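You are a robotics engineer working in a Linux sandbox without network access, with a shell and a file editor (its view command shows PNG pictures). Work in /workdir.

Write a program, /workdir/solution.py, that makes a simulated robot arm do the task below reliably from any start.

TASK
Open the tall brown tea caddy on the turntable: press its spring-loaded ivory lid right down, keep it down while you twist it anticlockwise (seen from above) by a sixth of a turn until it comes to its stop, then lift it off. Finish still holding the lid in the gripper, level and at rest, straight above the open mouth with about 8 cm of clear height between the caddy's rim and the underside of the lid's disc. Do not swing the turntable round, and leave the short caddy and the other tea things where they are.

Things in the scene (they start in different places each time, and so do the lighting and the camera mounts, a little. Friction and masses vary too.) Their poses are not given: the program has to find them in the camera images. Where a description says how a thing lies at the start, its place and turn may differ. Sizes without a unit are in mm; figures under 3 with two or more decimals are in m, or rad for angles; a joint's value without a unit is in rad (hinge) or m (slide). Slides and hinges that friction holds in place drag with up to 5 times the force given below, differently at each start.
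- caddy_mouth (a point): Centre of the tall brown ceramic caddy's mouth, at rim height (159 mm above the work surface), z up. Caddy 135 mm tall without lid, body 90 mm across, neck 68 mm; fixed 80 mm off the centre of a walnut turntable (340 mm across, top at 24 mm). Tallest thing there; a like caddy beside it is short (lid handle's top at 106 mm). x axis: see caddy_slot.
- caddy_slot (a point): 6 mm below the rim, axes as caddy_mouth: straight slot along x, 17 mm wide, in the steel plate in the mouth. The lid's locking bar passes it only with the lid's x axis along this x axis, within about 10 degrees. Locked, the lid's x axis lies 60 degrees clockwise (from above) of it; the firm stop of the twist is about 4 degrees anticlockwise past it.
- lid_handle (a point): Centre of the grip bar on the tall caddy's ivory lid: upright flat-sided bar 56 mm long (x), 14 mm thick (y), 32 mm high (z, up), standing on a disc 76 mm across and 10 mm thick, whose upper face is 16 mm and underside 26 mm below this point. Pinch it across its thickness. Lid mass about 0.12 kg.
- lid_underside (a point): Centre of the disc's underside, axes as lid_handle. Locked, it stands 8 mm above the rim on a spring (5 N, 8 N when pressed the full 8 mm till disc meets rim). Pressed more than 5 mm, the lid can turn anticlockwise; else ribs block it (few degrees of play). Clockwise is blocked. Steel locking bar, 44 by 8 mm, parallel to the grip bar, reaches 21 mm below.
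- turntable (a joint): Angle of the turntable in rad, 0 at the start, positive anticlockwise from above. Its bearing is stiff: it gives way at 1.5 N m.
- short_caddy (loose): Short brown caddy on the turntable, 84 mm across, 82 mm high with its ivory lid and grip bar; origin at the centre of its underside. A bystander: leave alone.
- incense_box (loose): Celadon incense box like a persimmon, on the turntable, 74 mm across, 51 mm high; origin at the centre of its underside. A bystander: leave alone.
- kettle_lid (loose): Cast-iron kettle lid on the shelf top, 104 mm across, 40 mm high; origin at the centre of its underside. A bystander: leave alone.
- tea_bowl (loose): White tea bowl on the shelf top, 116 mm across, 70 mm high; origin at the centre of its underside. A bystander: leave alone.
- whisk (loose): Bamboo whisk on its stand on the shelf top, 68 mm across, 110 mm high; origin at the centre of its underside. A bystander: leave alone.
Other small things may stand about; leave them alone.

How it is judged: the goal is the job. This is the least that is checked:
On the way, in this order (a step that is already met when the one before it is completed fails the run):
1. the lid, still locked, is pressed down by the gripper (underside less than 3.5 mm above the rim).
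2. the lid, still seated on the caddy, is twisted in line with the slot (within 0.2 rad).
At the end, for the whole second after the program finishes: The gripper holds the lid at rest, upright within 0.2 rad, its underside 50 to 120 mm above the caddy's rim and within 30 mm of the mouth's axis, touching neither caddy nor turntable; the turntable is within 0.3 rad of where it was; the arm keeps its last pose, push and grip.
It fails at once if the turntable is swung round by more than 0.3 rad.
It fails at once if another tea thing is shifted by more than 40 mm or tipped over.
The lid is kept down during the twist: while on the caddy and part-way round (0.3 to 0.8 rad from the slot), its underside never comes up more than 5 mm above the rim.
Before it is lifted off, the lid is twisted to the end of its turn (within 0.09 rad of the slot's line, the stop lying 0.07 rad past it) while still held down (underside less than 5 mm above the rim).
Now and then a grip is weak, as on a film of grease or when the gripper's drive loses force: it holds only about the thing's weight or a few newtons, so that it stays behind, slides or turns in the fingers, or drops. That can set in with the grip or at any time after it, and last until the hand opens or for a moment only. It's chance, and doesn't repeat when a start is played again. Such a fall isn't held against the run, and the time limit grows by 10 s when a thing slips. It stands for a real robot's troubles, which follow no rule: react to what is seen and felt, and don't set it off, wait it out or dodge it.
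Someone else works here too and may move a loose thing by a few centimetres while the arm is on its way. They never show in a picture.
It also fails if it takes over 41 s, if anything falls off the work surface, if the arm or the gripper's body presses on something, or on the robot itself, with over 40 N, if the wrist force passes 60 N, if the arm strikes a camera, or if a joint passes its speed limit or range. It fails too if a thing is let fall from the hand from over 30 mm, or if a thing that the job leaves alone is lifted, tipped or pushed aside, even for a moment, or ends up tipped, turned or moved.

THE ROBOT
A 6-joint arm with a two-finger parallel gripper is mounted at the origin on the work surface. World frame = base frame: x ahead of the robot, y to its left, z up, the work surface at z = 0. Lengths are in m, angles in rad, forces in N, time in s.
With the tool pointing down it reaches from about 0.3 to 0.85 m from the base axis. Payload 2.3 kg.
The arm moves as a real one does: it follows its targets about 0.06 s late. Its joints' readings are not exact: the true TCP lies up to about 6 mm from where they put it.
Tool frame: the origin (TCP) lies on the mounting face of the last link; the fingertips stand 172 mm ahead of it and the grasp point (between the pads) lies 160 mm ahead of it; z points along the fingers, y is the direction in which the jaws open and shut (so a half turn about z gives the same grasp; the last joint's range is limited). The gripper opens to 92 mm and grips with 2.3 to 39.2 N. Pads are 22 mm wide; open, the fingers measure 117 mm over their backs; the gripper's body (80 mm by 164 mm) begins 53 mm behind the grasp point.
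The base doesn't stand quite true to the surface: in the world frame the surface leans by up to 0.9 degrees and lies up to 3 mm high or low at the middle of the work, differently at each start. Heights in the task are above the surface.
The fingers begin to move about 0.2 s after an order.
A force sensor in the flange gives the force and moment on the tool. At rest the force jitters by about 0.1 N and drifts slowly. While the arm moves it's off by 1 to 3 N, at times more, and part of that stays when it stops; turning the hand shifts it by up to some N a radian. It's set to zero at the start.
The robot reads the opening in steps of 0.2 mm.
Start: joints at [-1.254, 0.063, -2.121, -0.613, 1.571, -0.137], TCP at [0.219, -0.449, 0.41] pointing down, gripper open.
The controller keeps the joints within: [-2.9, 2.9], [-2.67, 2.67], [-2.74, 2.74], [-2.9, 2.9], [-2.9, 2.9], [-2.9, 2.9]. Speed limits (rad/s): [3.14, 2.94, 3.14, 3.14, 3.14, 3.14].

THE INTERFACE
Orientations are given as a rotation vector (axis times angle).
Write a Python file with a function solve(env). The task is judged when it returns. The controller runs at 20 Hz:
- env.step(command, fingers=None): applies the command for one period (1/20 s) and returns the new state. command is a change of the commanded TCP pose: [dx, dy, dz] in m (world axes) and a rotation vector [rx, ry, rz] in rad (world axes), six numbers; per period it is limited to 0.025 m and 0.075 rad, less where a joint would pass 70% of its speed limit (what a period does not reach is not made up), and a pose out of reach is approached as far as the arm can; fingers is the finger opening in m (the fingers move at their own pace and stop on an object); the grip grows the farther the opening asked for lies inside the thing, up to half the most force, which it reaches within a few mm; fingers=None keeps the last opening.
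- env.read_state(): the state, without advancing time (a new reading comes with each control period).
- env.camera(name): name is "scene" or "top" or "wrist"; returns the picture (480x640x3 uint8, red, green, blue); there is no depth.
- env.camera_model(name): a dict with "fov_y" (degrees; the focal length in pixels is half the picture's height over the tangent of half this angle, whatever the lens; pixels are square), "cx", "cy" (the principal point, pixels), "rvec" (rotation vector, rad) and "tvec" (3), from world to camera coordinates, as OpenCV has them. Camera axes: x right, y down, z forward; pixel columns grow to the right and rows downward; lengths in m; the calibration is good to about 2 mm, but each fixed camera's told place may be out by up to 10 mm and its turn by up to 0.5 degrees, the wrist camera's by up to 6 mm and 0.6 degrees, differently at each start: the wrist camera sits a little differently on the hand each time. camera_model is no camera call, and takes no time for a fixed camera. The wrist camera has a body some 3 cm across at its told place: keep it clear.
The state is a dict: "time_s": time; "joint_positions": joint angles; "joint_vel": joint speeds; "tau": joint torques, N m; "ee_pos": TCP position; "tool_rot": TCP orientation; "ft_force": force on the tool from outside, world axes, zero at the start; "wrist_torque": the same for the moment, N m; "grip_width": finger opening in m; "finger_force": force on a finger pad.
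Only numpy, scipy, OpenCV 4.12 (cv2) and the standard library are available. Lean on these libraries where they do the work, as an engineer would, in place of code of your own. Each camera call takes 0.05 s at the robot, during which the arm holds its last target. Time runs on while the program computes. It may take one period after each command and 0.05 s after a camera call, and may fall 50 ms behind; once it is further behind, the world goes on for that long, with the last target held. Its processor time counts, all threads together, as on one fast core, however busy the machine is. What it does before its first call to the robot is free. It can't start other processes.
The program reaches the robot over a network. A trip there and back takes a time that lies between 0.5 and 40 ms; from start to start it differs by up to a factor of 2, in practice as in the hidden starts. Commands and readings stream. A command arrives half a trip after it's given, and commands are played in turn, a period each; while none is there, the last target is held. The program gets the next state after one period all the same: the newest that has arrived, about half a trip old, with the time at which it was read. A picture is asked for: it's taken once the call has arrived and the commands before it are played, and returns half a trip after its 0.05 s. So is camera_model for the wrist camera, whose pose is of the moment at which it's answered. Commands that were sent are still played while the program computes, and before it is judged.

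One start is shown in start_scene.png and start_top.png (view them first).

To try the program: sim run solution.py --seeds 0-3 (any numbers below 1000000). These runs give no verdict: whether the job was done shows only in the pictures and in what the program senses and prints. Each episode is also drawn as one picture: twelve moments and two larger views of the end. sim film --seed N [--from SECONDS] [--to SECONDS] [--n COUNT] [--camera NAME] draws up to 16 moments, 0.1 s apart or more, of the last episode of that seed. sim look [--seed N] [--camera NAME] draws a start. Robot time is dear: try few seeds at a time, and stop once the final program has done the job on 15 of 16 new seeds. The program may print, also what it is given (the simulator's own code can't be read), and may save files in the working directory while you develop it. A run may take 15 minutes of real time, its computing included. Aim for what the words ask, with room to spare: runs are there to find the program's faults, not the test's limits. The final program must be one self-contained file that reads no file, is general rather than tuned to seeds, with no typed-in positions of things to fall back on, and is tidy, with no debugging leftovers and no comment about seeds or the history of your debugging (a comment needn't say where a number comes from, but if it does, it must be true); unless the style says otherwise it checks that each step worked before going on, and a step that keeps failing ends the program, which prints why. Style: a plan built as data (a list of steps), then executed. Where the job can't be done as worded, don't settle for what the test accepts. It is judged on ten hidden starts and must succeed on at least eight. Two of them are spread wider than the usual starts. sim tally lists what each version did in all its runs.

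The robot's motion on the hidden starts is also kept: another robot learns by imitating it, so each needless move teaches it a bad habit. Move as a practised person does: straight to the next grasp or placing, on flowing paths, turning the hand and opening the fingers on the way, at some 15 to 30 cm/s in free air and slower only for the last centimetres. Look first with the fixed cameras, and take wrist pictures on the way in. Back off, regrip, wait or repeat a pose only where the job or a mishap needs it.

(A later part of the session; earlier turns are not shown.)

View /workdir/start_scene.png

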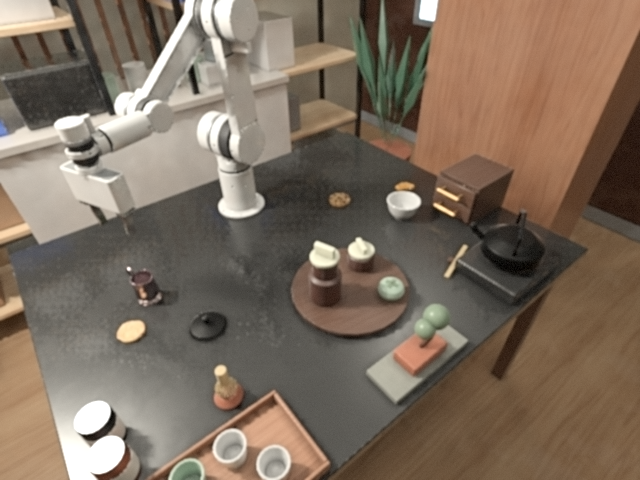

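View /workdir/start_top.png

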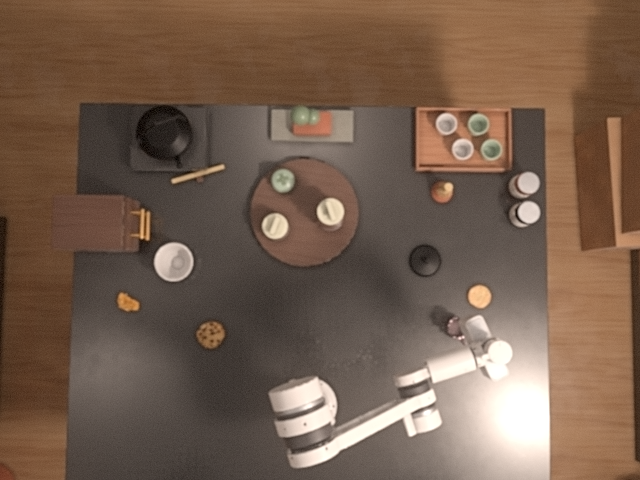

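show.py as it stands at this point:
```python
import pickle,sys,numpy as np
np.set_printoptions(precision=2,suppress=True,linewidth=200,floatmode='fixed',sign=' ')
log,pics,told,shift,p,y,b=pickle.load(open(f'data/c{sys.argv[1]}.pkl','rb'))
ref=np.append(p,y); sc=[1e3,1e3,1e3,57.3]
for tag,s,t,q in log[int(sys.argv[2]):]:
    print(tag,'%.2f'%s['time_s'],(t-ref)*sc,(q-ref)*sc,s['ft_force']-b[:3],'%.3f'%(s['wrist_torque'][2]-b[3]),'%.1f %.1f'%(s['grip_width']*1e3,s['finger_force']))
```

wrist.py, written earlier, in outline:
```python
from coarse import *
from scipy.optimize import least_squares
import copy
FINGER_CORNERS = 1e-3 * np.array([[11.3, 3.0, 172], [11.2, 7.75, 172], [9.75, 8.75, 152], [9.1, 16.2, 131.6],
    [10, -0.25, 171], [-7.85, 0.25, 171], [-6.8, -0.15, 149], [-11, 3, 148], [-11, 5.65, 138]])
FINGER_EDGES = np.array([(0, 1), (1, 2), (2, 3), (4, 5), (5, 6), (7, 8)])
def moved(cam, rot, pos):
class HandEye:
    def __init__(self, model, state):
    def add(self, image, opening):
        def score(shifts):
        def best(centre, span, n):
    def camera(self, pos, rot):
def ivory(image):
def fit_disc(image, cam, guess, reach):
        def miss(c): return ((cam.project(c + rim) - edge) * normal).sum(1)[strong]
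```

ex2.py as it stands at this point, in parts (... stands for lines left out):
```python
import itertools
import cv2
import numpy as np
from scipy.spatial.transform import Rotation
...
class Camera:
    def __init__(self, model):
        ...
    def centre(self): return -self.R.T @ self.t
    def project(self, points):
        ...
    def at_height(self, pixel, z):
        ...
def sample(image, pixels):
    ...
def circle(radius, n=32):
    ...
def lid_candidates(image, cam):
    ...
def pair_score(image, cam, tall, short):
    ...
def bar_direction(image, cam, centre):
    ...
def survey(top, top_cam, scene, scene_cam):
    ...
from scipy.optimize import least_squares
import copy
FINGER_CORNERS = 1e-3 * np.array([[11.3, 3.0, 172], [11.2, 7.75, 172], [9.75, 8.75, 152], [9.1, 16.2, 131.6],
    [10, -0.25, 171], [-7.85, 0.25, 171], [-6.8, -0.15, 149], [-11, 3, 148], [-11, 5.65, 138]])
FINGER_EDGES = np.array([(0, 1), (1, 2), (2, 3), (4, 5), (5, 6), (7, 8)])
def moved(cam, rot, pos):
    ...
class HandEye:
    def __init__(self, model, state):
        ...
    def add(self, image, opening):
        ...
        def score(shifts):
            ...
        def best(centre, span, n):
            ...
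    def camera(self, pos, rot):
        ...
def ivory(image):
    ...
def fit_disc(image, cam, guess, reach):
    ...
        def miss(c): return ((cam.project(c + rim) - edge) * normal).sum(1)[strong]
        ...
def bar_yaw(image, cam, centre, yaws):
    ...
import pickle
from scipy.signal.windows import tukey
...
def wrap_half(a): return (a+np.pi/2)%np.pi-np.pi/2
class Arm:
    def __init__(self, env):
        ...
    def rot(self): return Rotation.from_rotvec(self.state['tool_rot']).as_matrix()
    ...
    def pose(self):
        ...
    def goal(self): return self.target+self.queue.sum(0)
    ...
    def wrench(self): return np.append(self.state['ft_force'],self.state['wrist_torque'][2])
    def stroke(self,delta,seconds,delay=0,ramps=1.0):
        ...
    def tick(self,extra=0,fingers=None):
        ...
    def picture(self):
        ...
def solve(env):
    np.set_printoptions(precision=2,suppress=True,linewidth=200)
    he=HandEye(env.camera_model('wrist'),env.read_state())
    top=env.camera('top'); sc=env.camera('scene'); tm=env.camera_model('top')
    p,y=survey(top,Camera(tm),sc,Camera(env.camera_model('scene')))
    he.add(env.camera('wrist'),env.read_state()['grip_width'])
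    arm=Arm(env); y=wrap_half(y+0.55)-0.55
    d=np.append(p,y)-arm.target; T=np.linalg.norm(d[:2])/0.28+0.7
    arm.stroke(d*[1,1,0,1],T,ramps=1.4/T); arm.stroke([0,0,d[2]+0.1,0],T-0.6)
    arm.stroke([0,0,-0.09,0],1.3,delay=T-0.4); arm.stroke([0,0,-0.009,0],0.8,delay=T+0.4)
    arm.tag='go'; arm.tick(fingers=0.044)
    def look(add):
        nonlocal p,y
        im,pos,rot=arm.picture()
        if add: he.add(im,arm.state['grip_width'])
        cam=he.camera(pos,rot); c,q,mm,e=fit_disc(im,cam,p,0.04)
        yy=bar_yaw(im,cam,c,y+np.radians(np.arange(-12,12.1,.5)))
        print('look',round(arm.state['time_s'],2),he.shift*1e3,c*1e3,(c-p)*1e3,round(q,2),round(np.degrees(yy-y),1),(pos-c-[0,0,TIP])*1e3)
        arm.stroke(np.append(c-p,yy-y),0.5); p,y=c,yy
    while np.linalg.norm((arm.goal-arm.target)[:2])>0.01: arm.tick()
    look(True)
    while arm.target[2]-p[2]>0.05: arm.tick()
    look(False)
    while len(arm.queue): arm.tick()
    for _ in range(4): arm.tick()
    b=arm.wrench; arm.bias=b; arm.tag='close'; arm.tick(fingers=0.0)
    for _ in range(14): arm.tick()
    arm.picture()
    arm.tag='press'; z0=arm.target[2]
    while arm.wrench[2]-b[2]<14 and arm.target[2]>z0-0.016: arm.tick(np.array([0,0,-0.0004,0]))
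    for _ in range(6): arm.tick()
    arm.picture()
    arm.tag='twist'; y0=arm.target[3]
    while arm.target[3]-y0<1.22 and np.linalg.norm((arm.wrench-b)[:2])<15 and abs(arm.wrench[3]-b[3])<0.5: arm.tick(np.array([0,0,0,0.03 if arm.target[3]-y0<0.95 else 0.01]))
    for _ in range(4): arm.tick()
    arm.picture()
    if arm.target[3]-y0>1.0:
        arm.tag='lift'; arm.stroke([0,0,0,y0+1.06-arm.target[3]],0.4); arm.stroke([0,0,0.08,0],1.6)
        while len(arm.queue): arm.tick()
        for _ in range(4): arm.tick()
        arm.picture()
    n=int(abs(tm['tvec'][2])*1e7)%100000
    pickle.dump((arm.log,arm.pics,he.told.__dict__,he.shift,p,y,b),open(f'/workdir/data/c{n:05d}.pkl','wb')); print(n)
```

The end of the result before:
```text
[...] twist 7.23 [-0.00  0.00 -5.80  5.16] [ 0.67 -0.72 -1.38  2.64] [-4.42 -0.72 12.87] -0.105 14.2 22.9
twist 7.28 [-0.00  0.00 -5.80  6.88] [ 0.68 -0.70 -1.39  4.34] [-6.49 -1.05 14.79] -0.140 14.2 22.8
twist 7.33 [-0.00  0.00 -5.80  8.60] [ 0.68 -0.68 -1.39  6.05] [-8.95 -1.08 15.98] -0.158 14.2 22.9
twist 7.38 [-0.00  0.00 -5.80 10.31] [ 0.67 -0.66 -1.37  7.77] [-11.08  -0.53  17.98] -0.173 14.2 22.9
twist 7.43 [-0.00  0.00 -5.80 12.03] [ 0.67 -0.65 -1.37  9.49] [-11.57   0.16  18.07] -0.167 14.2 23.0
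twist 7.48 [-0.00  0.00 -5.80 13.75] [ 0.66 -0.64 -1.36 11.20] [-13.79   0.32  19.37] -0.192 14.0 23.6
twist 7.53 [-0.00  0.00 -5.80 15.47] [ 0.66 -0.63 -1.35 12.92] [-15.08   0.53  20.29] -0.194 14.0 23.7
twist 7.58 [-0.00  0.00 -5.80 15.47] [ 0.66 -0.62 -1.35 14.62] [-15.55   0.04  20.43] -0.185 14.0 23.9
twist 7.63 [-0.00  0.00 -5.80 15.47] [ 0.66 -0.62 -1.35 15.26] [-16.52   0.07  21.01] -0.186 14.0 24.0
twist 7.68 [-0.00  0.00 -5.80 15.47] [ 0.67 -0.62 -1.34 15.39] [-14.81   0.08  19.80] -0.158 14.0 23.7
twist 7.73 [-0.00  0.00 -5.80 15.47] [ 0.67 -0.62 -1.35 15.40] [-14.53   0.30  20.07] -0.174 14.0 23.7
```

```bash
cd /workdir; python3 show.py 31849 55; python3 show.py 34229 75 | head -70
```

View /workdir/pics/film_27_1.png

```text
go 3.25 [ 0.37 -0.18 16.51  0.97] [ 0.82 -0.46 24.25  1.76] [ 1.08  0.91 -6.57] -0.011 44.1 0.0
go 3.30 [ 0.20 -0.10 13.02  0.51] [ 0.49 -0.34 18.69  1.23] [-0.22  0.02 -5.81] -0.019 44.1 0.0
go 3.35 [ 0.08 -0.04 10.12  0.20] [ 0.31 -0.27 14.53  0.75] [-0.77 -1.07 -5.66] -0.008 44.1 0.0
go 3.40 [ 0.02 -0.01  7.78  0.04] [ 0.24 -0.24 11.43  0.37] [ 0.37 -0.76 -4.70] -0.022 44.1 0.0
go 3.45 [ 0.00 -0.00  5.94 -0.00] [ 0.22 -0.23  9.09  0.14] [ 0.05  0.16 -4.54] -0.012 44.1 0.0
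go 3.50 [ 0.00 -0.00  4.54 -0.00] [ 0.19 -0.22  7.27  0.03] [ 0.23  0.16 -5.74] -0.006 44.1 0.0
go 3.55 [ 0.00 -0.00  3.47 -0.00] [ 0.23 -0.23  6.04  0.00] [-0.19  0.80 -1.34] 0.007 44.1 2.1
go 3.60 [ 0.00 -0.00  2.62 -0.00] [ 0.34 -0.28  5.36 -0.00] [-0.38  0.31 -1.41] 0.002 44.1 2.2
go 3.65 [ 0.00 -0.00  1.95 -0.00] [ 0.40 -0.30  4.77 -0.01] [-0.77  0.21 -1.05] -0.013 44.1 2.3
go 3.70 [ 0.00 -0.00  1.47 -0.00] [ 0.38 -0.29  4.16 -0.01] [-0.83 -0.03 -0.82] -0.009 44.1 2.4
go 3.75 [ 0.00 -0.00  1.17 -0.00] [ 0.33 -0.27  3.56 -0.01] [ 0.71  0.10 -0.44] -0.006 44.1 2.5
go 3.80 [ 0.00 -0.00  1.04 -0.00] [ 0.30 -0.26  3.08 -0.01] [ 0.88 -0.08 -0.23] -0.002 44.1 2.6
go 3.85 [ 0.00 -0.00  1.00 -0.00] [ 0.31 -0.26  2.80 -0.01] [ 0.71  0.09 -0.24] 0.003 44.1 2.7
go 3.90 [ 0.00 -0.00  1.00 -0.00] [ 0.33 -0.27  2.72 -0.01] [ 0.05  0.01  0.18] -0.004 44.1 2.7
go 3.95 [ 0.00 -0.00  1.00 -0.00] [ 0.33 -0.28  2.72 -0.01] [ 0.29 -0.19  0.08] 0.002 44.1 2.7
go 4.00 [ 0.00 -0.00  1.00 -0.00] [ 0.33 -0.27  2.72 -0.01] [ 0.24  0.12  0.16] -0.006 44.1 2.7
go 4.05 [ 0.00 -0.00  1.00 -0.00] [ 0.33 -0.28  2.72 -0.01] [ 0.00  0.00  0.00] 0.000 44.1 2.7
close 4.10 [ 0.00 -0.00  1.00 -0.00] [ 0.33 -0.27  2.72 -0.01] [-0.02 -0.06 -0.14] -0.012 44.1 2.7
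close 4.15 [ 0.00 -0.00  1.00 -0.00] [ 0.33 -0.27  2.72 -0.01] [ 0.33 -0.09  0.07] 0.009 44.1 2.7
close 4.20 [ 0.00 -0.00  1.00 -0.00] [ 0.33 -0.27  2.72 -0.01] [ 0.17 -0.11  0.09] -0.009 44.1 2.7
close 4.25 [ 0.00 -0.00  1.00 -0.00] [ 0.33 -0.27  2.72 -0.01] [ 0.15 -0.12  0.01] -0.005 44.1 2.7
close 4.30 [ 0.00 -0.00  1.00 -0.00] [ 0.32 -0.30  2.71 -0.01] [-0.70 -1.02  0.17] -0.011 43.0 2.7
close 4.35 [ 0.00 -0.00  1.00 -0.00] [ 0.31 -0.33  2.72 -0.02] [-1.29 -1.33  0.40] -0.018 38.8 2.7
close 4.40 [ 0.00 -0.00  1.00 -0.00] [ 0.30 -0.34  2.72 -0.02] [-1.55 -2.16  0.48] -0.013 32.9 2.8
close 4.45 [ 0.00 -0.00  1.00 -0.00] [ 0.25 -0.50  2.74 -0.02] [-2.69 -5.94  1.35] 0.003 26.7 3.2
close 4.50 [ 0.00 -0.00  1.00 -0.00] [ 0.27 -0.38  2.67 -0.01] [ 0.69 -0.61 -3.21] 0.005 20.2 0.6
close 4.55 [ 0.00 -0.00  1.00 -0.00] [ 0.21 -0.19  2.47 -0.02] [-1.47 -0.32  0.40] -0.006 14.0 16.6
close 4.60 [ 0.00 -0.00  1.00 -0.00] [ 0.18 -0.23  2.48 -0.01] [ 0.94 -0.69  0.24] 0.012 14.0 19.5
close 4.65 [ 0.00 -0.00  1.00 -0.00] [ 0.18 -0.22  2.48 -0.01] [ 0.51 -0.99  0.54] 0.003 14.0 19.5
close 4.70 [ 0.00 -0.00  1.00 -0.00] [ 0.18 -0.22  2.48 -0.02] [ 0.18 -0.78  0.41] 0.012 14.0 19.5
close 4.75 [ 0.00 -0.00  1.00 -0.00] [ 0.18 -0.23  2.49 -0.01] [ 0.57 -0.39  0.45] 0.012 14.0 19.5
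close 4.80 [ 0.00 -0.00  1.00 -0.00] [ 0.18 -0.22  2.49 -0.01] [ 0.68 -0.36  0.47] 0.014 14.0 19.5
press 4.92 [ 0.00 -0.00  0.60 -0.00] [ 0.18 -0.22  2.49 -0.01] [ 0.43 -0.58  0.43] 0.004 14.0 19.5
press 4.97 [ 0.00 -0.00  0.20 -0.00] [ 0.20 -0.23  2.47 -0.01] [-0.77 -0.61  0.73] 0.012 14.0 19.5
press 5.03 [ 0.00 -0.00 -0.20 -0.00] [ 0.21 -0.24  2.23 -0.02] [-1.19 -0.52  0.91] 0.000 14.0 19.5
press 5.08 [ 0.00 -0.00 -0.60 -0.00] [ 0.20 -0.24  1.77 -0.02] [-1.01 -0.37  0.98] 0.010 14.0 19.5
press 5.12 [ 0.00 -0.00 -1.00 -0.00] [ 0.20 -0.24  1.29 -0.02] [-0.36 -0.65  1.73] 0.007 14.0 19.5
press 5.17 [ 0.00 -0.00 -1.40 -0.00] [ 0.22 -0.24  0.84 -0.01] [-0.82 -0.56  1.81] 0.005 14.0 19.5
press 5.22 [ 0.00 -0.00 -1.80 -0.00] [ 0.24 -0.25  0.43 -0.01] [-0.80 -0.11  2.00] 0.006 14.0 19.5
press 5.28 [ 0.00 -0.00 -2.20 -0.00] [ 0.24 -0.26  0.03 -0.02] [-0.66 -0.32  2.15] 0.009 14.0 19.5
press 5.33 [ 0.00 -0.00 -2.60 -0.00] [ 0.24 -0.25 -0.36 -0.02] [-1.54 -0.42  2.54] 0.010 14.0 19.5
press 5.38 [ 0.00 -0.00 -3.00 -0.00] [ 0.24 -0.25 -0.74 -0.02] [-1.54 -0.56  1.91] 0.014 14.0 19.5
press 5.42 [ 0.00 -0.00 -3.40 -0.00] [ 0.27 -0.27 -0.98 -0.02] [-2.44 -0.55  5.56] 0.000 14.0 19.5
press 5.47 [ 0.00 -0.00 -3.80 -0.00] [ 0.38 -0.31 -1.02 -0.01] [-2.93 -0.51  6.10] 0.007 14.0 19.5
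press 5.53 [ 0.00 -0.00 -4.20 -0.00] [ 0.49 -0.35 -1.07 -0.01] [-2.80 -0.66  7.90] 0.014 14.0 19.5
press 5.58 [ 0.00 -0.00 -4.60 -0.00] [ 0.60 -0.40 -1.11 -0.02] [-3.33 -0.70  9.15] 0.018 14.0 19.5
press 5.62 [ 0.00 -0.00 -5.00 -0.00] [ 0.70 -0.44 -1.15 -0.01] [-4.31 -0.52 10.81] 0.016 14.0 19.5
press 5.67 [ 0.00 -0.00 -5.40 -0.00] [ 0.81 -0.49 -1.18 -0.01] [-4.21 -0.32 12.41] 0.028 14.0 19.5
press 5.72 [ 0.00 -0.00 -5.80 -0.00] [ 0.93 -0.54 -1.20 -0.01] [-4.87 -0.52 14.22] 0.020 14.0 19.5
press 5.78 [ 0.00 -0.00 -5.80 -0.00] [ 1.05 -0.58 -1.21 -0.01] [-4.73 -0.37 15.26] 0.041 14.0 19.5
press 5.83 [ 0.00 -0.00 -5.80 -0.00] [ 1.15 -0.62 -1.22 -0.01] [-5.31 -0.74 18.08] 0.009 14.0 19.5
press 5.88 [ 0.00 -0.00 -5.80 -0.00] [ 1.15 -0.63 -1.22 -0.02] [-5.56 -0.67 17.60] 0.020 14.0 19.5
press 5.92 [ 0.00 -0.00 -5.80 -0.00] [ 1.16 -0.62 -1.22 -0.01] [-5.45 -0.49 17.47] 0.009 14.0 19.5
press 5.97 [ 0.00 -0.00 -5.80 -0.00] [ 1.15 -0.63 -1.22 -0.02] [-5.51 -0.37 17.70] 0.020 14.0 19.5
press 6.03 [ 0.00 -0.00 -5.80 -0.00] [ 1.16 -0.62 -1.22 -0.01] [-5.54 -0.53 17.31] 0.003 14.0 19.5
twist 6.16 [ 0.00 -0.00 -5.80  1.72] [ 1.15 -0.62 -1.22 -0.01] [-5.10 -0.48 17.34] 0.009 14.0 19.5
twist 6.21 [ 0.00 -0.00 -5.80  3.44] [ 1.17 -0.62 -1.21  1.03] [-0.65  0.13 14.58] -0.087 14.0 19.6
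twist 6.26 [ 0.00 -0.00 -5.80  5.16] [ 1.17 -0.61 -1.21  2.63] [-0.14  0.90 14.49] -0.083 14.0 19.6
twist 6.31 [ 0.00 -0.00 -5.80  6.88] [ 1.18 -0.61 -1.22  4.33] [  0.23   0.24  13.38] -0.074 14.0 19.6
twist 6.36 [ 0.00 -0.00 -5.80  8.59] [ 1.18 -0.61 -1.21  6.04] [  0.02   0.90  13.35] -0.076 14.0 19.6
twist 6.41 [ 0.00 -0.00 -5.80 10.31] [ 1.18 -0.60 -1.22  7.76] [  0.36   1.19  14.44] -0.067 14.0 19.6
twist 6.46 [ 0.00 -0.00 -5.80 12.03] [ 1.18 -0.60 -1.22  9.48] [-0.13  0.77 13.35] -0.065 14.0 19.6
twist 6.51 [ 0.00 -0.00 -5.80 13.75] [ 1.17 -0.61 -1.22 11.20] [-0.25  0.21 14.25] -0.077 14.0 19.6
twist 6.56 [ 0.00 -0.00 -5.80 15.47] [ 1.17 -0.61 -1.23 12.91] [-1.56  1.16 14.70] -0.063 14.0 19.6
twist 6.61 [ 0.00 -0.00 -5.80 17.19] [ 1.17 -0.62 -1.23 14.63] [-2.67  0.36 14.41] -0.077 14.0 19.6
twist 6.66 [ 0.00 -0.00 -5.80 18.91] [ 1.16 -0.62 -1.23 16.35] [-3.59 -0.12 15.56] -0.091 14.0 19.6
twist 6.71 [ 0.00 -0.00 -5.80 20.63] [ 1.16 -0.63 -1.23 18.07] [-4.34 -0.97 16.48] -0.068 14.0 19.6
twist 6.76 [ 0.00 -0.00 -5.80 22.35] [ 1.16 -0.63 -1.22 19.79] [-2.83 -0.01 15.87] -0.073 14.0 19.6
twist 6.81 [ 0.00 -0.00 -5.80 24.07] [ 1.16 -0.63 -1.23 21.51] [-2.34  1.24 14.20] -0.056 14.0 19.6
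twist 6.86 [ 0.00 -0.00 -5.80 25.78] [ 1.17 -0.62 -1.22 23.23] [-1.20  1.99 14.37] -0.055 14.0 19.6
twist 6.91 [ 0.00 -0.00 -5.80 27.50] [ 1.18 -0.62 -1.22 24.95] [-0.99  1.42 13.37] -0.038 14.0 19.6
twist 6.96 [ 0.00 -0.00 -5.80 29.22] [ 1.19 -0.60 -1.22 26.67] [-0.18  2.63 13.59] -0.035 14.0 19.6
twist 7.01 [ 0.00 -0.00 -5.80 30.94] [ 1.18 -0.60 -1.22 28.38] [-1.48  1.62 14.36] -0.058 14.0 19.6
twist 7.06 [ 0.00 -0.00 -5.80 32.66] [ 1.18 -0.61 -1.21 30.10] [-2.29  1.22 15.14] -0.083 14.0 19.6
twist 7.11 [ 0.00 -0.00 -5.80 34.38] [ 1.18 -0.62 -1.20 31.82] [-3.58  2.74 16.70] -0.071 14.0 19.6
twist 7.16 [ 0.00 -0.00 -5.80 36.10] [ 1.17 -0.62 -1.21 33.54] [-3.78  2.74 15.49] -0.070 14.0 19.6
twist 7.21 [ 0.00 -0.00 -5.80 37.82] [ 1.17 -0.63 -1.21 35.26] [-3.81  1.31 15.69] -0.069 14.0 19.6
twist 7.26 [ 0.00 -0.00 -5.80 39.54] [ 1.17 -0.62 -1.21 36.98] [-3.13  1.39 15.67] -0.059 14.0 19.7
twist 7.31 [ 0.00 -0.00 -5.80 41.26] [ 1.17 -0.62 -1.21 38.70] [-2.95  1.87 16.11] -0.056 14.0 19.7
twist 7.36 [ 0.00 -0.00 -5.80 42.97] [ 1.18 -0.61 -1.19 40.42] [-2.97  2.44 15.32] -0.047 14.0 19.7
twist 7.41 [ 0.00 -0.00 -5.80 44.69] [ 1.19 -0.61 -1.19 42.14] [-1.32  2.59 14.53] -0.035 14.0 19.7
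twist 7.46 [ 0.00 -0.00 -5.80 46.41] [ 1.19 -0.60 -1.17 43.86] [-0.17  3.38 14.60] -0.028 14.0 19.7
twist 7.51 [ 0.00 -0.00 -5.80 48.13] [ 1.20 -0.58 -1.17 45.58] [-0.13  3.21 14.03] -0.027 14.0 19.6
twist 7.56 [ 0.00 -0.00 -5.80 49.85] [ 1.21 -0.57 -1.16 47.30] [  0.25   3.90  12.90] -0.021 14.0 19.6
twist 7.61 [ 0.00 -0.00 -5.80 51.57] [ 1.22 -0.55 -1.16 49.02] [  0.35   4.87  12.35] -0.015 14.0 19.7
twist 7.66 [ 0.00 -0.00 -5.80 53.29] [ 1.22 -0.55 -1.16 50.74] [-0.31  4.06 13.68] -0.024 14.0 19.7
twist 7.71 [ 0.00 -0.00 -5.80 55.01] [ 1.22 -0.55 -1.15 52.45] [  0.60   5.01  13.66] -0.024 14.0 19.7
twist 7.76 [ 0.00 -0.00 -5.80 55.58] [ 1.22 -0.55 -1.14 54.16] [  0.41   3.93  14.77] -0.012 14.0 19.7
twist 7.81 [ 0.00 -0.00 -5.80 56.15] [ 1.22 -0.55 -1.14 55.16] [  0.11   5.56  13.97] -0.023 14.0 19.7
twist 7.86 [ 0.00 -0.00 -5.80 56.73] [ 1.22 -0.56 -1.14 55.81] [  0.05   5.30  13.28] -0.032 14.0 19.7
twist 7.91 [ 0.00 -0.00 -5.80 57.30] [ 1.22 -0.55 -1.13 56.40] [  0.16   5.15  13.63] -0.023 14.0 19.7
twist 7.96 [ 0.00 -0.00 -5.80 57.87] [ 1.22 -0.55 -1.13 56.97] [  0.64   5.42  13.66] -0.032 14.0 19.7
twist 8.01 [ 0.00 -0.00 -5.80 58.45] [ 1.23 -0.55 -1.13 57.55] [  0.05   5.71  13.99] -0.025 14.0 19.7
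twist 8.06 [ 0.00 -0.00 -5.80 59.02] [ 1.23 -0.55 -1.13 58.12] [-0.51  6.47 13.91] -0.019 14.0 19.7
twist 8.11 [ 0.00 -0.00 -5.80 59.59] [ 1.23 -0.55 -1.13 58.69] [  0.18   5.81  13.80] -0.019 14.0 19.7
twist 8.16 [ 0.00 -0.00 -5.80 60.16] [ 1.23 -0.54 -1.12 59.27] [  0.78   6.11  13.53] -0.016 14.0 19.7
twist 8.21 [ 0.00 -0.00 -5.80 60.74] [ 1.23 -0.54 -1.12 59.84] [-0.01  6.51 13.12] -0.014 14.0 19.7
twist 8.26 [ 0.00 -0.00 -5.80 61.31] [ 1.23 -0.54 -1.12 60.41] [-0.43  5.83 13.59] -0.021 14.0 19.7
twist 8.31 [ 0.00 -0.00 -5.80 61.88] [ 1.23 -0.54 -1.12 60.98] [-0.52  6.24 14.09] -0.031 14.0 19.7
twist 8.36 [ 0.00 -0.00 -5.80 62.46] [ 1.23 -0.54 -1.11 61.56] [-0.30  5.60 13.62] -0.023 14.0 19.7
twist 8.41 [ 0.00 -0.00 -5.80 63.03] [ 1.23 -0.54 -1.11 62.13] [  0.06   6.28  13.95] -0.017 14.0 19.7
twist 8.46 [ 0.00 -0.00 -5.80 63.60] [ 1.23 -0.54 -1.11 62.70] [-0.33  6.27 13.63] -0.017 14.0 19.7
twist 8.51 [ 0.00 -0.00 -5.80 64.18] [ 1.23 -0.54 -1.11 63.28] [-0.20  6.10 13.97] -0.013 14.0 19.7
twist 8.56 [ 0.00 -0.00 -5.80 64.75] [ 1.23 -0.54 -1.11 63.85] [-0.55  6.31 13.78] -0.018 14.0 19.7
twist 8.61 [ 0.00 -0.00 -5.80 65.32] [ 1.23 -0.54 -1.11 64.42] [-0.44  6.96 13.72] -0.014 14.0 19.7
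twist 8.66 [ 0.00 -0.00 -5.80 65.89] [ 1.24 -0.54 -1.10 64.99] [-0.95  6.50 13.58] -0.038 14.0 19.7
twist 8.71 [ 0.00 -0.00 -5.80 66.47] [ 1.22 -0.53 -1.15 65.56] [-2.14  6.83 13.13] -0.088 14.0 19.7
twist 8.76 [ 0.00 -0.00 -5.80 67.04] [ 1.20 -0.51 -1.20 66.12] [-4.13  8.33 13.51] -0.126 14.0 19.7
twist 8.81 [ 0.00 -0.00 -5.80 67.61] [ 1.15 -0.49 -1.26 66.69] [-5.68  9.07 14.98] -0.168 14.0 19.8
twist 8.86 [ 0.00 -0.00 -5.80 68.19] [ 1.11 -0.47 -1.30 67.25] [-9.62  9.77 19.83] -0.261 14.0 20.0
twist 8.91 [ 0.00 -0.00 -5.80 68.76] [ 1.09 -0.43 -1.32 67.81] [-12.71  11.45  21.55] -0.352 14.0 20.0
twist 8.96 [ 0.00 -0.00 -5.80 68.76] [ 1.09 -0.37 -1.33 68.38] [-14.09  12.72  23.16] -0.370 14.0 20.3
twist 9.01 [ 0.00 -0.00 -5.80 68.76] [ 1.09 -0.33 -1.34 68.59] [-13.78  12.19  23.48] -0.379 14.0 20.5
twist 9.06 [ 0.00 -0.00 -5.80 68.76] [ 1.09 -0.32 -1.34 68.63] [-13.90  12.29  23.65] -0.385 14.0 20.5
twist 9.11 [ 0.00 -0.00 -5.80 68.76] [ 1.09 -0.32 -1.33 68.64] [-13.66  12.09  23.71] -0.389 14.0 20.5
lift 9.24 [ 0.00 -0.00 -5.76 68.55] [ 1.09 -0.32 -1.34 68.64] [-13.99  12.50  23.67] -0.381 14.0 20.5
lift 9.29 [ 0.00 -0.00 -5.58 67.81] [ 1.09 -0.32 -1.35 68.56] [-14.21  13.05  24.20] -0.339 14.0 20.5
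lift 9.34 [ 0.00 -0.00 -5.20 66.48] [ 1.07 -0.31 -1.32 68.05] [-14.35  11.47  23.12] -0.112 14.0 20.3
lift 9.39 [ 0.00 -0.00 -4.53 64.75] [ 1.06 -0.33 -1.28 67.01] [-3.60  6.78 13.49] 0.092 14.0 20.0
lift 9.44 [ 0.00 -0.00 -3.51 63.02] [ 0.95 -0.34 -1.21 65.48] [-1.93  4.88 12.98] 0.100 14.0 19.6
lift 9.49 [ 0.00 -0.00 -2.09 61.68] [ 0.77 -0.29 -1.13 63.79] [-1.20  4.85  7.27] 0.079 14.0 19.6
lift 9.54 [ 0.00 -0.00 -0.24 60.95] [ 0.48 -0.17 -1.04 62.31] [-0.58  5.63  2.49] 0.050 14.0 19.5
lift 9.59 [ 0.00 -0.00  2.07 60.74] [ 0.11 -0.02 -0.61 61.34] [-0.77  5.51  1.58] 0.049 14.0 19.5
lift 9.64 [ 0.00 -0.00  4.84 60.74] [-0.13  0.07  0.75 60.89] [-0.73  4.58  0.20] 0.047 14.0 19.5
lift 9.69 [ 0.00 -0.00  8.06 60.74] [-0.32  0.14  2.59 60.77] [  2.85   3.97 -13.28] 0.083 14.0 19.6
lift 9.74 [ 0.00 -0.00 11.69 60.74] [-0.87  0.17  3.82 60.72] [  5.90  -3.08 -24.27] 0.017 14.2 19.8
lift 9.79 [ 0.00 -0.00 15.70 60.74] [-1.24  0.23  6.05 60.72] [ 2.69 -2.28 -4.27] 0.097 14.5 20.0
lift 9.84 [ 0.00 -0.00 20.03 60.74] [-0.82  0.22 11.25 60.73] [-0.47  3.92 -5.23] 0.080 14.2 19.0
lift 9.89 [ 0.00 -0.00 24.61 60.74] [-0.58  0.19 16.13 60.72] [-0.82  4.02 -6.66] 0.061 14.0 19.4
lift 9.94 [ 0.00 -0.00 29.36 60.74] [-0.56  0.18 20.97 60.72] [-1.73  4.99 -7.28] 0.045 14.0 19.4
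lift 9.99 [ 0.00 -0.00 34.20 60.74] [-0.63  0.21 25.83 60.72] [-1.82  5.39 -7.51] 0.057 14.0 19.4
lift 10.04 [ 0.00 -0.00 39.04 60.74] [-0.70  0.24 30.68 60.72] [-0.47  4.76 -6.11] 0.050 14.0 19.4
lift 10.09 [ 0.00 -0.00 43.79 60.74] [-0.73  0.25 35.59 60.72] [-0.78  5.33 -6.84] 0.050 14.0 19.4
lift 10.14 [ 0.00 -0.00 48.37 60.74] [-0.71  0.24 40.52 60.72] [-0.65  4.33 -5.84] 0.055 14.0 19.4
lift 10.19 [ 0.00 -0.00 52.70 60.74] [-0.68  0.23 45.37 60.72] [-1.37  6.21 -5.57] 0.059 14.0 19.4
lift 10.24 [ 0.00 -0.00 56.71 60.74] [-0.64  0.21 50.00 60.72] [-1.59  5.12 -5.53] 0.064 14.0 19.4
lift 10.29 [ 0.00 -0.00 60.34 60.74] [-0.61  0.21 54.32 60.72] [-0.18  4.44 -6.24] 0.064 14.0 19.4
lift 10.34 [ 0.00 -0.00 63.56 60.74] [-0.59  0.19 58.26 60.72] [-0.76  4.43 -6.32] 0.058 14.0 19.4
lift 10.39 [ 0.00 -0.00 66.33 60.74] [-0.55  0.18 61.78 60.72] [-1.54  5.06 -6.59] 0.052 14.0 19.4
lift 10.44 [ 0.00 -0.00 68.64 60.74] [-0.46  0.14 64.93 60.72] [-1.60  5.16 -5.37] 0.058 14.0 19.4
lift 10.49 [ 0.00 -0.00 70.49 60.74] [-0.34  0.10 67.66 60.72] [-1.06  5.08 -6.57] 0.056 14.0 19.4
lift 10.54 [ 0.00 -0.00 71.91 60.74] [-0.22  0.06 69.88 60.72] [-2.06  4.91 -7.27] 0.062 14.0 19.4
lift 10.59 [ 0.00 -0.00 72.93 60.74] [-0.14  0.03 71.56 60.72] [-1.25  5.18 -6.87] 0.053 14.0 19.4
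lift 10.64 [ 0.00 -0.00 73.60 60.74] [-0.09  0.01 72.73 60.72] [-1.56  4.71 -6.86] 0.054 14.0 19.4
lift 10.69 [ 0.00 -0.00 73.98 60.74] [-0.07 -0.00 73.47 60.72] [-1.71  4.79 -6.73] 0.059 14.0 19.4
lift 10.74 [ 0.00 -0.00 74.16 60.74] [-0.07 -0.00 73.85 60.72] [-1.27  5.04 -6.61] 0.054 14.0 19.4
lift 10.79 [ 0.00 -0.00 74.20 60.74] [-0.06  0.01 73.99 60.72] [-1.48  5.03 -6.43] 0.058 14.0 19.4
lift 10.84 [ 0.00 -0.00 74.20 60.74] [-0.07  0.00 74.00 60.72] [-1.51  4.99 -6.64] 0.054 14.0 19.4
lift 10.89 [ 0.00 -0.00 74.20 60.74] [-0.07  0.01 73.97 60.72] [-1.45  5.25 -6.65] 0.053 14.0 19.4
lift 10.94 [ 0.00 -0.00 74.20 60.74] [-0.07  0.00 73.98 60.72] [-1.40  5.11 -6.37] 0.051 14.0 19.4
lift 10.99 [ 0.00 -0.00 74.20 60.74] [-0.07  0.00 73.98 60.72] [-1.06  5.02 -6.81] 0.053 14.0 19.4
go 4.28 [  0.35   0.39  20.66   0.50] [  0.74   0.89  31.35   0.82] [ 0.29 -0.22 -4.86] 0.003 44.1 0.0
go 4.33 [  0.23   0.25  16.56   0.32] [  0.34   0.69  24.40   0.64] [ 0.80 -0.91 -6.20] -0.009 44.1 0.0
go 4.38 [  0.12   0.13  13.05   0.17] [  0.07   0.46  18.49   0.45] [-1.40 -0.73 -5.84] -0.004 44.1 0.0
go 4.42 [  0.05   0.05  10.13   0.07] [-0.03  0.24 13.97  0.28] [-1.46 -0.64 -6.04] -0.011 44.1 0.0
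go 4.47 [ 0.01  0.01  7.78  0.01] [-0.01  0.05 10.75  0.14] [-0.99  0.11 -5.29] 0.002 44.1 0.0
go 4.53 [ 0.00  0.00  5.94 -0.00] [ 0.06 -0.07  8.51  0.06] [-1.25 -0.44 -5.13] -0.003 44.1 0.0
go 4.58 [ 0.00  0.00  4.54 -0.00] [ 0.20 -0.09  7.29  0.03] [-1.24  0.19 -1.13] -0.020 44.1 1.9
go 4.62 [ 0.00  0.00  3.47 -0.00] [ 0.35 -0.10  6.60  0.01] [-1.40 -0.90 -1.24] -0.007 44.1 2.1
go 4.67 [ 0.00  0.00  2.62 -0.00] [ 0.41 -0.10  6.00  0.01] [-1.51 -0.85 -0.63] -0.005 44.1 2.2
go 4.72 [ 0.00  0.00  1.95 -0.00] [ 0.39 -0.11  5.34  0.01] [-1.04 -0.76 -0.60] -0.000 44.1 2.3
go 4.78 [ 0.00  0.00  1.47 -0.00] [ 0.35 -0.10  4.62  0.01] [ 0.19 -0.24 -0.98] -0.005 44.1 2.5
go 4.83 [ 0.00  0.00  1.17 -0.00] [ 0.33 -0.10  3.96  0.01] [ 0.16  0.58 -0.75] -0.007 44.1 2.6
go 4.88 [ 0.00  0.00  1.04 -0.00] [ 0.33 -0.09  3.45  0.01] [ 0.69 -0.02 -0.16] -0.012 44.1 2.7
go 4.92 [ 0.00  0.00  1.00 -0.00] [ 0.35 -0.09  3.18  0.01] [-0.08  0.05 -0.07] -0.007 44.1 2.8
go 4.97 [ 0.00  0.00  1.00 -0.00] [ 0.37 -0.09  3.11  0.01] [-0.26  0.01 -0.12] -0.007 44.1 2.8
go 5.03 [ 0.00  0.00  1.00 -0.00] [ 0.37 -0.09  3.11  0.01] [ 0.05 -0.17 -0.01] -0.000 44.1 2.8
go 5.08 [ 0.00  0.00  1.00 -0.00] [ 0.37 -0.09  3.11  0.01] [-0.27  0.31  0.06] -0.007 44.1 2.8
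go 5.12 [ 0.00  0.00  1.00 -0.00] [ 0.37 -0.08  3.12  0.01] [ 0.00  0.00  0.00] 0.000 44.1 2.8
close 5.17 [ 0.00  0.00  1.00 -0.00] [ 0.37 -0.09  3.11  0.01] [-0.26  0.44 -0.10] -0.004 44.1 2.8
close 5.22 [ 0.00  0.00  1.00 -0.00] [ 0.37 -0.09  3.11  0.01] [-0.40  0.23 -0.16] -0.006 44.1 2.8
close 5.28 [ 0.00  0.00  1.00 -0.00] [ 0.37 -0.09  3.12  0.01] [-0.24 -0.06  0.08] -0.014 44.1 2.8
close 5.33 [ 0.00  0.00  1.00 -0.00] [ 0.37 -0.09  3.12  0.01] [-0.05  0.04  0.11] -0.006 44.1 2.8
close 5.38 [ 0.00  0.00  1.00 -0.00] [ 0.38 -0.07  3.14  0.01] [ 0.40  1.33 -0.10] -0.001 43.0 2.8
close 5.42 [ 0.00  0.00  1.00 -0.00] [ 0.38  0.09  3.22  0.02] [ 0.32  5.70  0.20] 0.040 38.8 2.8
close 5.47 [ 0.00  0.00  1.00 -0.00] [ 0.37  0.09  3.15  0.01] [ 0.57  2.66 -2.18] 0.001 32.9 1.7
close 5.53 [ 0.00  0.00  1.00 -0.00] [ 0.35  0.09  3.16  0.02] [-0.65  3.07 -1.67] 0.012 26.7 1.7
close 5.58 [ 0.00  0.00  1.00 -0.00] [ 0.28 -0.20  2.78  0.01] [-1.73 -1.42 -2.63] 0.011 20.2 1.7
close 5.62 [ 0.00  0.00  1.00 -0.00] [ 0.20 -0.38  2.52 -0.01] [-0.59 -0.19 -0.17] -0.077 14.3 21.0
close 5.67 [ 0.00  0.00  1.00 -0.00] [ 0.21 -0.41  2.51 -0.01] [-0.54 -0.71  0.11] -0.011 14.3 21.1
close 5.72 [ 0.00  0.00  1.00 -0.00] [ 0.21 -0.40  2.51 -0.01] [-0.28 -0.59  0.22] -0.011 14.3 21.1
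close 5.78 [ 0.00  0.00  1.00 -0.00] [ 0.21 -0.40  2.50 -0.01] [-0.33 -0.77 -0.04] -0.016 14.3 21.1
close 5.83 [ 0.00  0.00  1.00 -0.00] [ 0.21 -0.41  2.50 -0.01] [-0.20 -0.71  0.27] -0.007 14.3 21.1
close 5.88 [ 0.00  0.00  1.00 -0.00] [ 0.21 -0.40  2.50 -0.01] [-0.39 -0.43  0.17] -0.014 14.3 21.1
press 6.00 [ 0.00  0.00  0.60 -0.00] [ 0.21 -0.41  2.50 -0.01] [-0.23 -0.56  0.00] -0.016 14.3 21.1
press 6.05 [ 0.00  0.00  0.20 -0.00] [ 0.22 -0.40  2.45 -0.01] [-0.78 -0.49  0.50] -0.012 14.3 21.1
press 6.10 [ 0.00  0.00 -0.20 -0.00] [ 0.26 -0.40  2.21 -0.01] [-0.22 -0.34  0.21] -0.023 14.3 21.1
press 6.15 [ 0.00  0.00 -0.60 -0.00] [ 0.29 -0.40  1.83 -0.01] [-0.62 -0.15  0.40] -0.015 14.3 21.2
press 6.20 [ 0.00  0.00 -1.00 -0.00] [ 0.30 -0.40  1.38 -0.01] [ 0.14 -0.32  0.40] -0.015 14.3 21.2
press 6.25 [ 0.00  0.00 -1.40 -0.00] [ 0.30 -0.39  0.93 -0.01] [-0.05 -1.01  0.65] 0.000 14.3 21.3
press 6.30 [ 0.00  0.00 -1.80 -0.00] [ 0.30 -0.39  0.53 -0.01] [ 0.27 -0.98  0.57] -0.007 14.3 21.3
press 6.35 [ 0.00  0.00 -2.20 -0.00] [ 0.31 -0.39  0.16 -0.01] [-1.44 -0.99  2.96] 0.002 14.3 21.9
press 6.40 [ 0.00  0.00 -2.60 -0.00] [ 0.37 -0.40  0.10 -0.01] [-2.88 -1.59  4.35] 0.011 14.3 22.2
press 6.45 [ 0.00  0.00 -3.00 -0.00] [ 0.42 -0.39  0.08 -0.01] [-2.81 -1.35  5.33] 0.019 14.3 22.3
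press 6.50 [ 0.00  0.00 -3.40 -0.00] [ 0.48 -0.39  0.05 -0.01] [-3.37 -1.71  5.61] 0.017 14.3 22.4
press 6.55 [ 0.00  0.00 -3.80 -0.00] [ 0.54 -0.38  0.01 -0.01] [-3.18 -1.52  6.92] 0.021 14.3 22.5
press 6.60 [ 0.00  0.00 -4.20 -0.00] [ 0.61 -0.38 -0.04 -0.01] [-4.16 -2.01  7.89] 0.014 14.3 22.7
press 6.65 [ 0.00  0.00 -4.60 -0.00] [ 0.69 -0.38 -0.07 -0.01] [-4.05 -1.76  8.81] 0.019 14.3 23.0
press 6.70 [ 0.00  0.00 -5.00 -0.00] [ 0.76 -0.38 -0.11 -0.01] [-3.81 -1.70 10.00] 0.031 14.3 23.2
press 6.75 [ 0.00  0.00 -5.40 -0.00] [ 0.84 -0.37 -0.16 -0.01] [-3.79 -1.61 11.13] 0.029 14.3 23.4
press 6.80 [ 0.00  0.00 -5.80 -0.00] [ 0.91 -0.37 -0.19 -0.01] [-4.40 -1.81 12.40] 0.029 14.3 23.8
press 6.85 [ 0.00  0.00 -6.20 -0.00] [ 0.97 -0.36 -0.23 -0.01] [-6.35 -2.19 15.14] 0.019 14.3 24.1
press 6.90 [ 0.00  0.00 -6.20 -0.00] [ 1.00 -0.34 -0.27 -0.01] [-8.50 -1.80 17.01] 0.008 14.3 24.4
press 6.95 [ 0.00  0.00 -6.20 -0.00] [ 1.00 -0.33 -0.28 -0.01] [-9.55 -1.81 17.73] -0.004 14.3 24.6
press 7.00 [ 0.00  0.00 -6.20 -0.00] [ 1.00 -0.33 -0.28 -0.01] [-9.56 -1.60 17.87] -0.010 14.3 24.6
press 7.05 [ 0.00  0.00 -6.20 -0.00] [ 1.00 -0.33 -0.28 -0.01] [-9.62 -2.11 17.97] -0.009 14.3 24.6
press 7.10 [ 0.00  0.00 -6.20 -0.00] [ 1.00 -0.33 -0.28 -0.01] [-9.81 -1.73 17.89] -0.006 14.3 24.6
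press 7.15 [ 0.00  0.00 -6.20 -0.00] [ 1.00 -0.33 -0.27 -0.01] [-9.79 -1.58 18.17] -0.009 14.3 24.6
twist 7.28 [ 0.00  0.00 -6.20  1.72] [ 1.00 -0.33 -0.28 -0.01] [-9.40 -2.04 18.52] -0.009 14.3 24.6
twist 7.33 [ 0.00  0.00 -6.20  3.44] [ 1.03 -0.32 -0.24  1.02] [-4.83 -0.79 13.92] -0.131 14.3 22.1
twist 7.38 [ 0.00  0.00 -6.20  5.16] [ 1.03 -0.34 -0.22  2.62] [-6.40 -1.26 15.52] -0.168 14.3 21.9
twist 7.42 [ 0.00  0.00 -6.20  6.88] [ 1.03 -0.37 -0.19  4.31] [-7.97 -3.90 16.00] -0.199 14.3 21.9
twist 7.47 [ 0.00  0.00 -6.20  8.59] [ 1.04 -0.46 -0.18  6.01] [-10.03  -3.75  18.66] -0.221 14.2 22.7
twist 7.53 [ 0.00  0.00 -6.20 10.31] [ 1.06 -0.57 -0.16  7.72] [-10.78  -3.53  20.86] -0.222 14.2 22.8
twist 7.58 [ 0.00  0.00 -6.20 12.03] [ 1.07 -0.68 -0.15  9.43] [-12.58  -4.02  22.26] -0.240 14.2 24.0
twist 7.62 [ 0.00  0.00 -6.20 13.75] [ 1.08 -0.76 -0.13 11.14] [-15.30  -4.74  23.71] -0.286 14.0 24.1
twist 7.67 [ 0.00  0.00 -6.20 13.75] [ 1.08 -0.81 -0.11 12.83] [-17.62  -5.32  25.52] -0.294 14.0 24.4
twist 7.72 [ 0.00  0.00 -6.20 13.75] [ 1.07 -0.82 -0.11 13.47] [-18.02  -4.89  24.38] -0.271 14.0 24.5
twist 7.78 [ 0.00  0.00 -6.20 13.75] [ 1.08 -0.82 -0.11 13.59] [-17.89  -4.30  24.34] -0.284 14.0 24.4
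twist 7.83 [ 0.00  0.00 -6.20 13.75] [ 1.08 -0.82 -0.10 13.61] [-18.06  -4.34  24.31] -0.291 14.0 24.4
```

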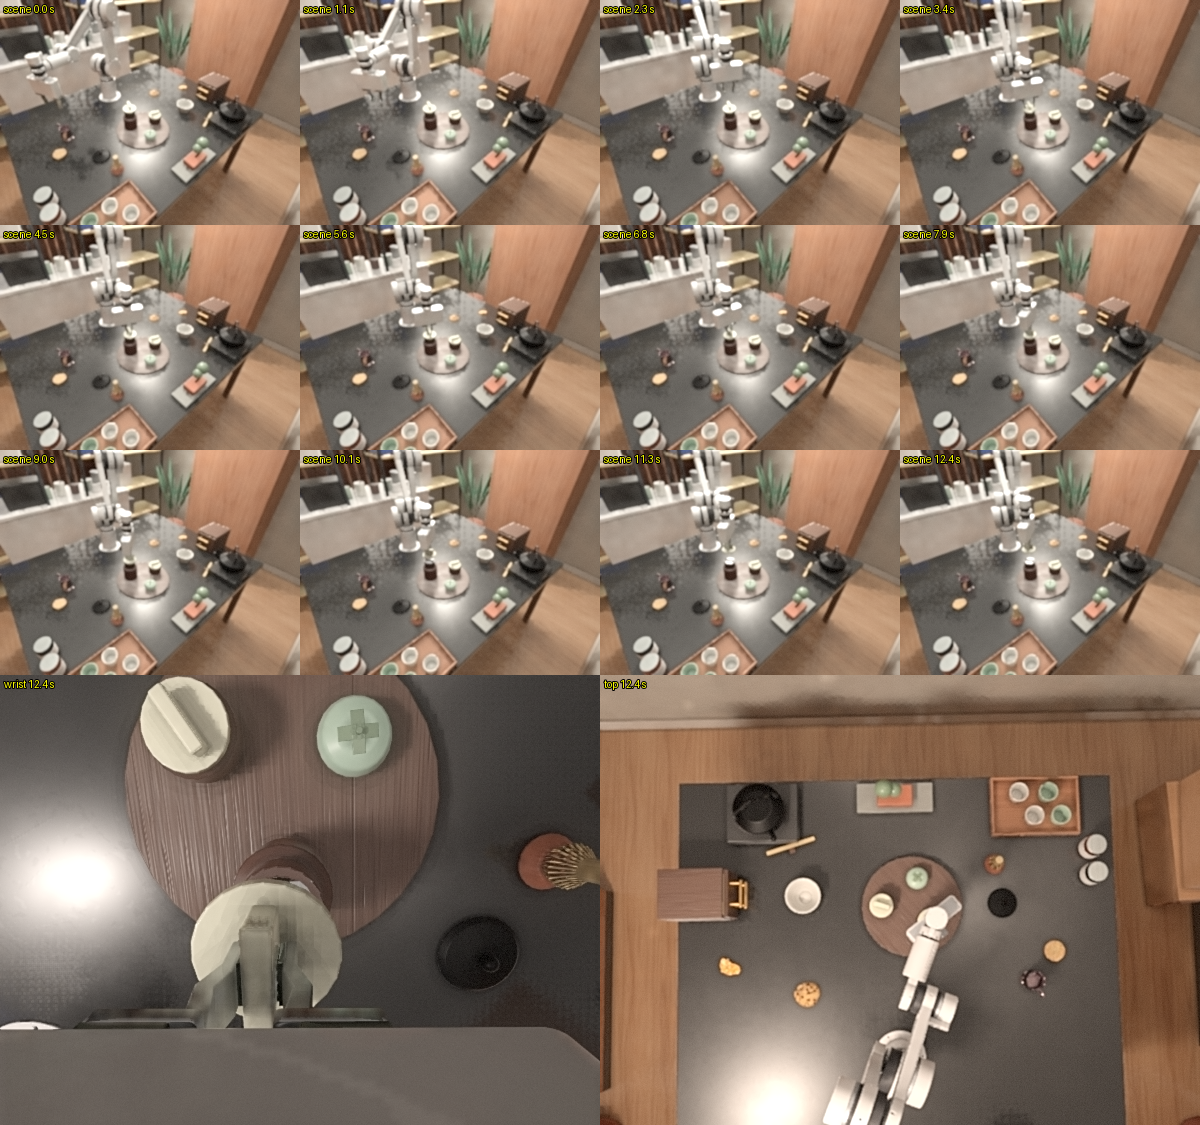

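```bash
cd /workdir; python3 - <<'E'
s=open('ex2.py').read()
s=s[:s.index("    arm.stroke([0,0,-0.09,0]")]+'''
    arm.tick(fingers=0.044)
    def run():
        while len(arm.queue): arm.tick()
        for _ in range(8): arm.tick()
        return arm.picture()
    im,pos,rot=run(); he.add(im,arm.state['grip_width'])
    c=fit_disc(im,he.camera(pos,rot),p,0.04)[0]
    arm.stroke(np.append(c-p,0)-[0,0,0.04,0],0.7); run()
    sg=-1 if y>-0.55 else 1
    for k in range(2): arm.stroke([0,0,0,sg*0.9],1.2); run()
    n=int(abs(tm['tvec'][2])*1e7)%100000
    pickle.dump((arm.pics,he.told.__dict__,he.shift,c),open(f'/workdir/data/r{n:05d}.pkl','wb')); print(n)
'''
open('ex3.py','w').write(s)
E
sim run ex3.py --seeds 0-3 | grep -v drawn; cat > an3.py <<'E'
from wrist import *
import pickle,glob
np.set_printoptions(precision=2,suppress=True,linewidth=200)
def mk(told,shift):
    he=HandEye.__new__(HandEye); he.told=Camera.__new__(Camera); he.told.__dict__=told; he.shift=shift; return he
for f in sorted(glob.glob('data/r*')):
    pics,told,shift,c=pickle.load(open(f,'rb')); he=mk(told,shift); A=[];B=[]
    for tag,im,b,a,pos,rot in pics:
        cc,q,_,_=fit_disc(im,he.camera(pos,rot),c,0.02); print('  ',cc*1e3,rot.T@(cc-pos)*1e3,q)
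        A.append(np.c_[np.eye(2),rot[:2,:2]]);B.append(cc[:2])
    x,r,*_=np.linalg.lstsq(np.vstack(A[1:]),np.hstack(B[1:]),rcond=None); print(f,shift*1e3,'tool bias',x[2:]*1e3,np.sqrt(r)*1e3)
for f in sorted(glob.glob('data/c[0-9]*')):
    log,pics,told,shift,p,y,b=pickle.load(open(f,'rb')); he=mk(told,shift)
    for tag,im,b,a,pos,rot in pics[2:]:
        cc,q,_,_=fit_disc(im,he.camera(np.zeros(3)+pos,rot),pos+rot@[0,0,.178],0.006); print(f,tag,rot.T@(cc-pos)*1e3,q)
E
python3 an3.py
```

```text
seed 0: ran (9.8 s, 0.07 s of it while the program computed)
  peaks (forces smoothed over 0.04 s; joint_speed as a share of its limit): {'wrist_N': 0.52, 'joint_speed': 0.45}
  printed:
    3 [90, 182]
    35521
seed 1: ran (8.82 s, 0.07 s of it while the program computed)
  peaks (forces smoothed over 0.04 s; joint_speed as a share of its limit): {'wrist_N': 0.58, 'joint_speed': 0.45}
  printed:
    2 [52, 230]
    31849
seed 2: ran (9.89 s, 0.07 s of it while the program computed)
  peaks (forces smoothed over 0.04 s; joint_speed as a share of its limit): {'wrist_N': 0.57, 'joint_speed': 0.45}
  printed:
    3 [63, 226]
    34229
seed 3: ran (9.25 s, 0.07 s of it while the program computed)
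  peaks (forces smoothed over 0.04 s; joint_speed as a share of its limit): {'wrist_N': 0.61, 'joint_speed': 0.45}
  printed:
    2 [23, 242]
    58129
4 run
   [ 446.11 -100.26  174.51] [ 18.88  12.61 274.99] 0.96875
   [ 445.21 -100.07  173.81] [ -1.2    0.01 233.94] 0.8020833333333334
   [446.6  -99.62 173.95] [ -0.52  -0.58 232.95] 0.8541666666666666
   [ 447.83 -100.62  173.84] [ -0.67  -1.56 232.99] 0.8125
data/r31849.pkl [-2.33 -3.67 -4.  ] tool bias [-1.55 -0.76] [0.08]
   [650.41 105.28 174.34] [-10.29   9.56 275.73] 0.8645833333333334
   [651.01 105.17 175.7 ] [  0.41  -0.42 230.94] 0.75
   [651.61 105.65 175.85] [ -0.42  -1.13 231.14] 0.8854166666666666
   [652.47 105.58 176.12] [ -1.65  -1.08 230.86] 0.8541666666666666
data/r34229.pkl [-4.33  1.   -2.  ] tool bias [-0.95  0.08] [0.06]
   [659.27  74.88 178.15] [ -2.77   4.06 271.9 ] 0.9375
   [658.98  74.53 178.84] [  0.     0.35 231.63] 0.8333333333333334
   [657.87  73.95 178.78] [ -1.57   0.79 231.92] 0.7395833333333334
   [657.4   72.62 178.11] [ -2.93  -0.31 232.69] 0.8645833333333334
data/r35521.pkl [-3.33  2.   -4.  ] tool bias [-1.18 -1.02] [0.11]
   [521.31  30.74 170.6 ] [ -7.75  -7.34 279.62] 0.9270833333333334
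   [521.15  29.98 171.48] [  0.26   0.58 231.96] 0.7916666666666666
   [520.66  28.77 171.66] [ -1.4   1.6 232. ] 0.8541666666666666
   [521.19  27.59 171.86] [ -3.03   0.85 231.5 ] 0.9166666666666666
data/r58129.pkl [ 0.67  0.33 -6.  ] tool bias [-1.44 -0.45] [0.05]
data/c31849.pkl close [ -0.03  -0.21 177.71] 0.6666666666666666
data/c31849.pkl press [ -0.06  -0.22 177.68] 0.6770833333333334
data/c31849.pkl twist [  0.01  -0.58 177.56] 0.5729166666666666
data/c31849.pkl lift [  0.85  -0.23 179.04] 0.53125
data/c34229.pkl close [  0.67  -0.12 177.2 ] 0.7083333333333334
data/c34229.pkl press [  0.61  -0.3  177.07] 0.6875
data/c34229.pkl twist [  0.42  -0.13 177.17] 0.6354166666666666
data/c35521.pkl close [  1.34  -0.4  176.33] 0.7395833333333334
data/c35521.pkl press [  1.3   -0.48 176.32] 0.7395833333333334
data/c35521.pkl twist [  1.22  -0.44 176.15] 0.7083333333333334
```

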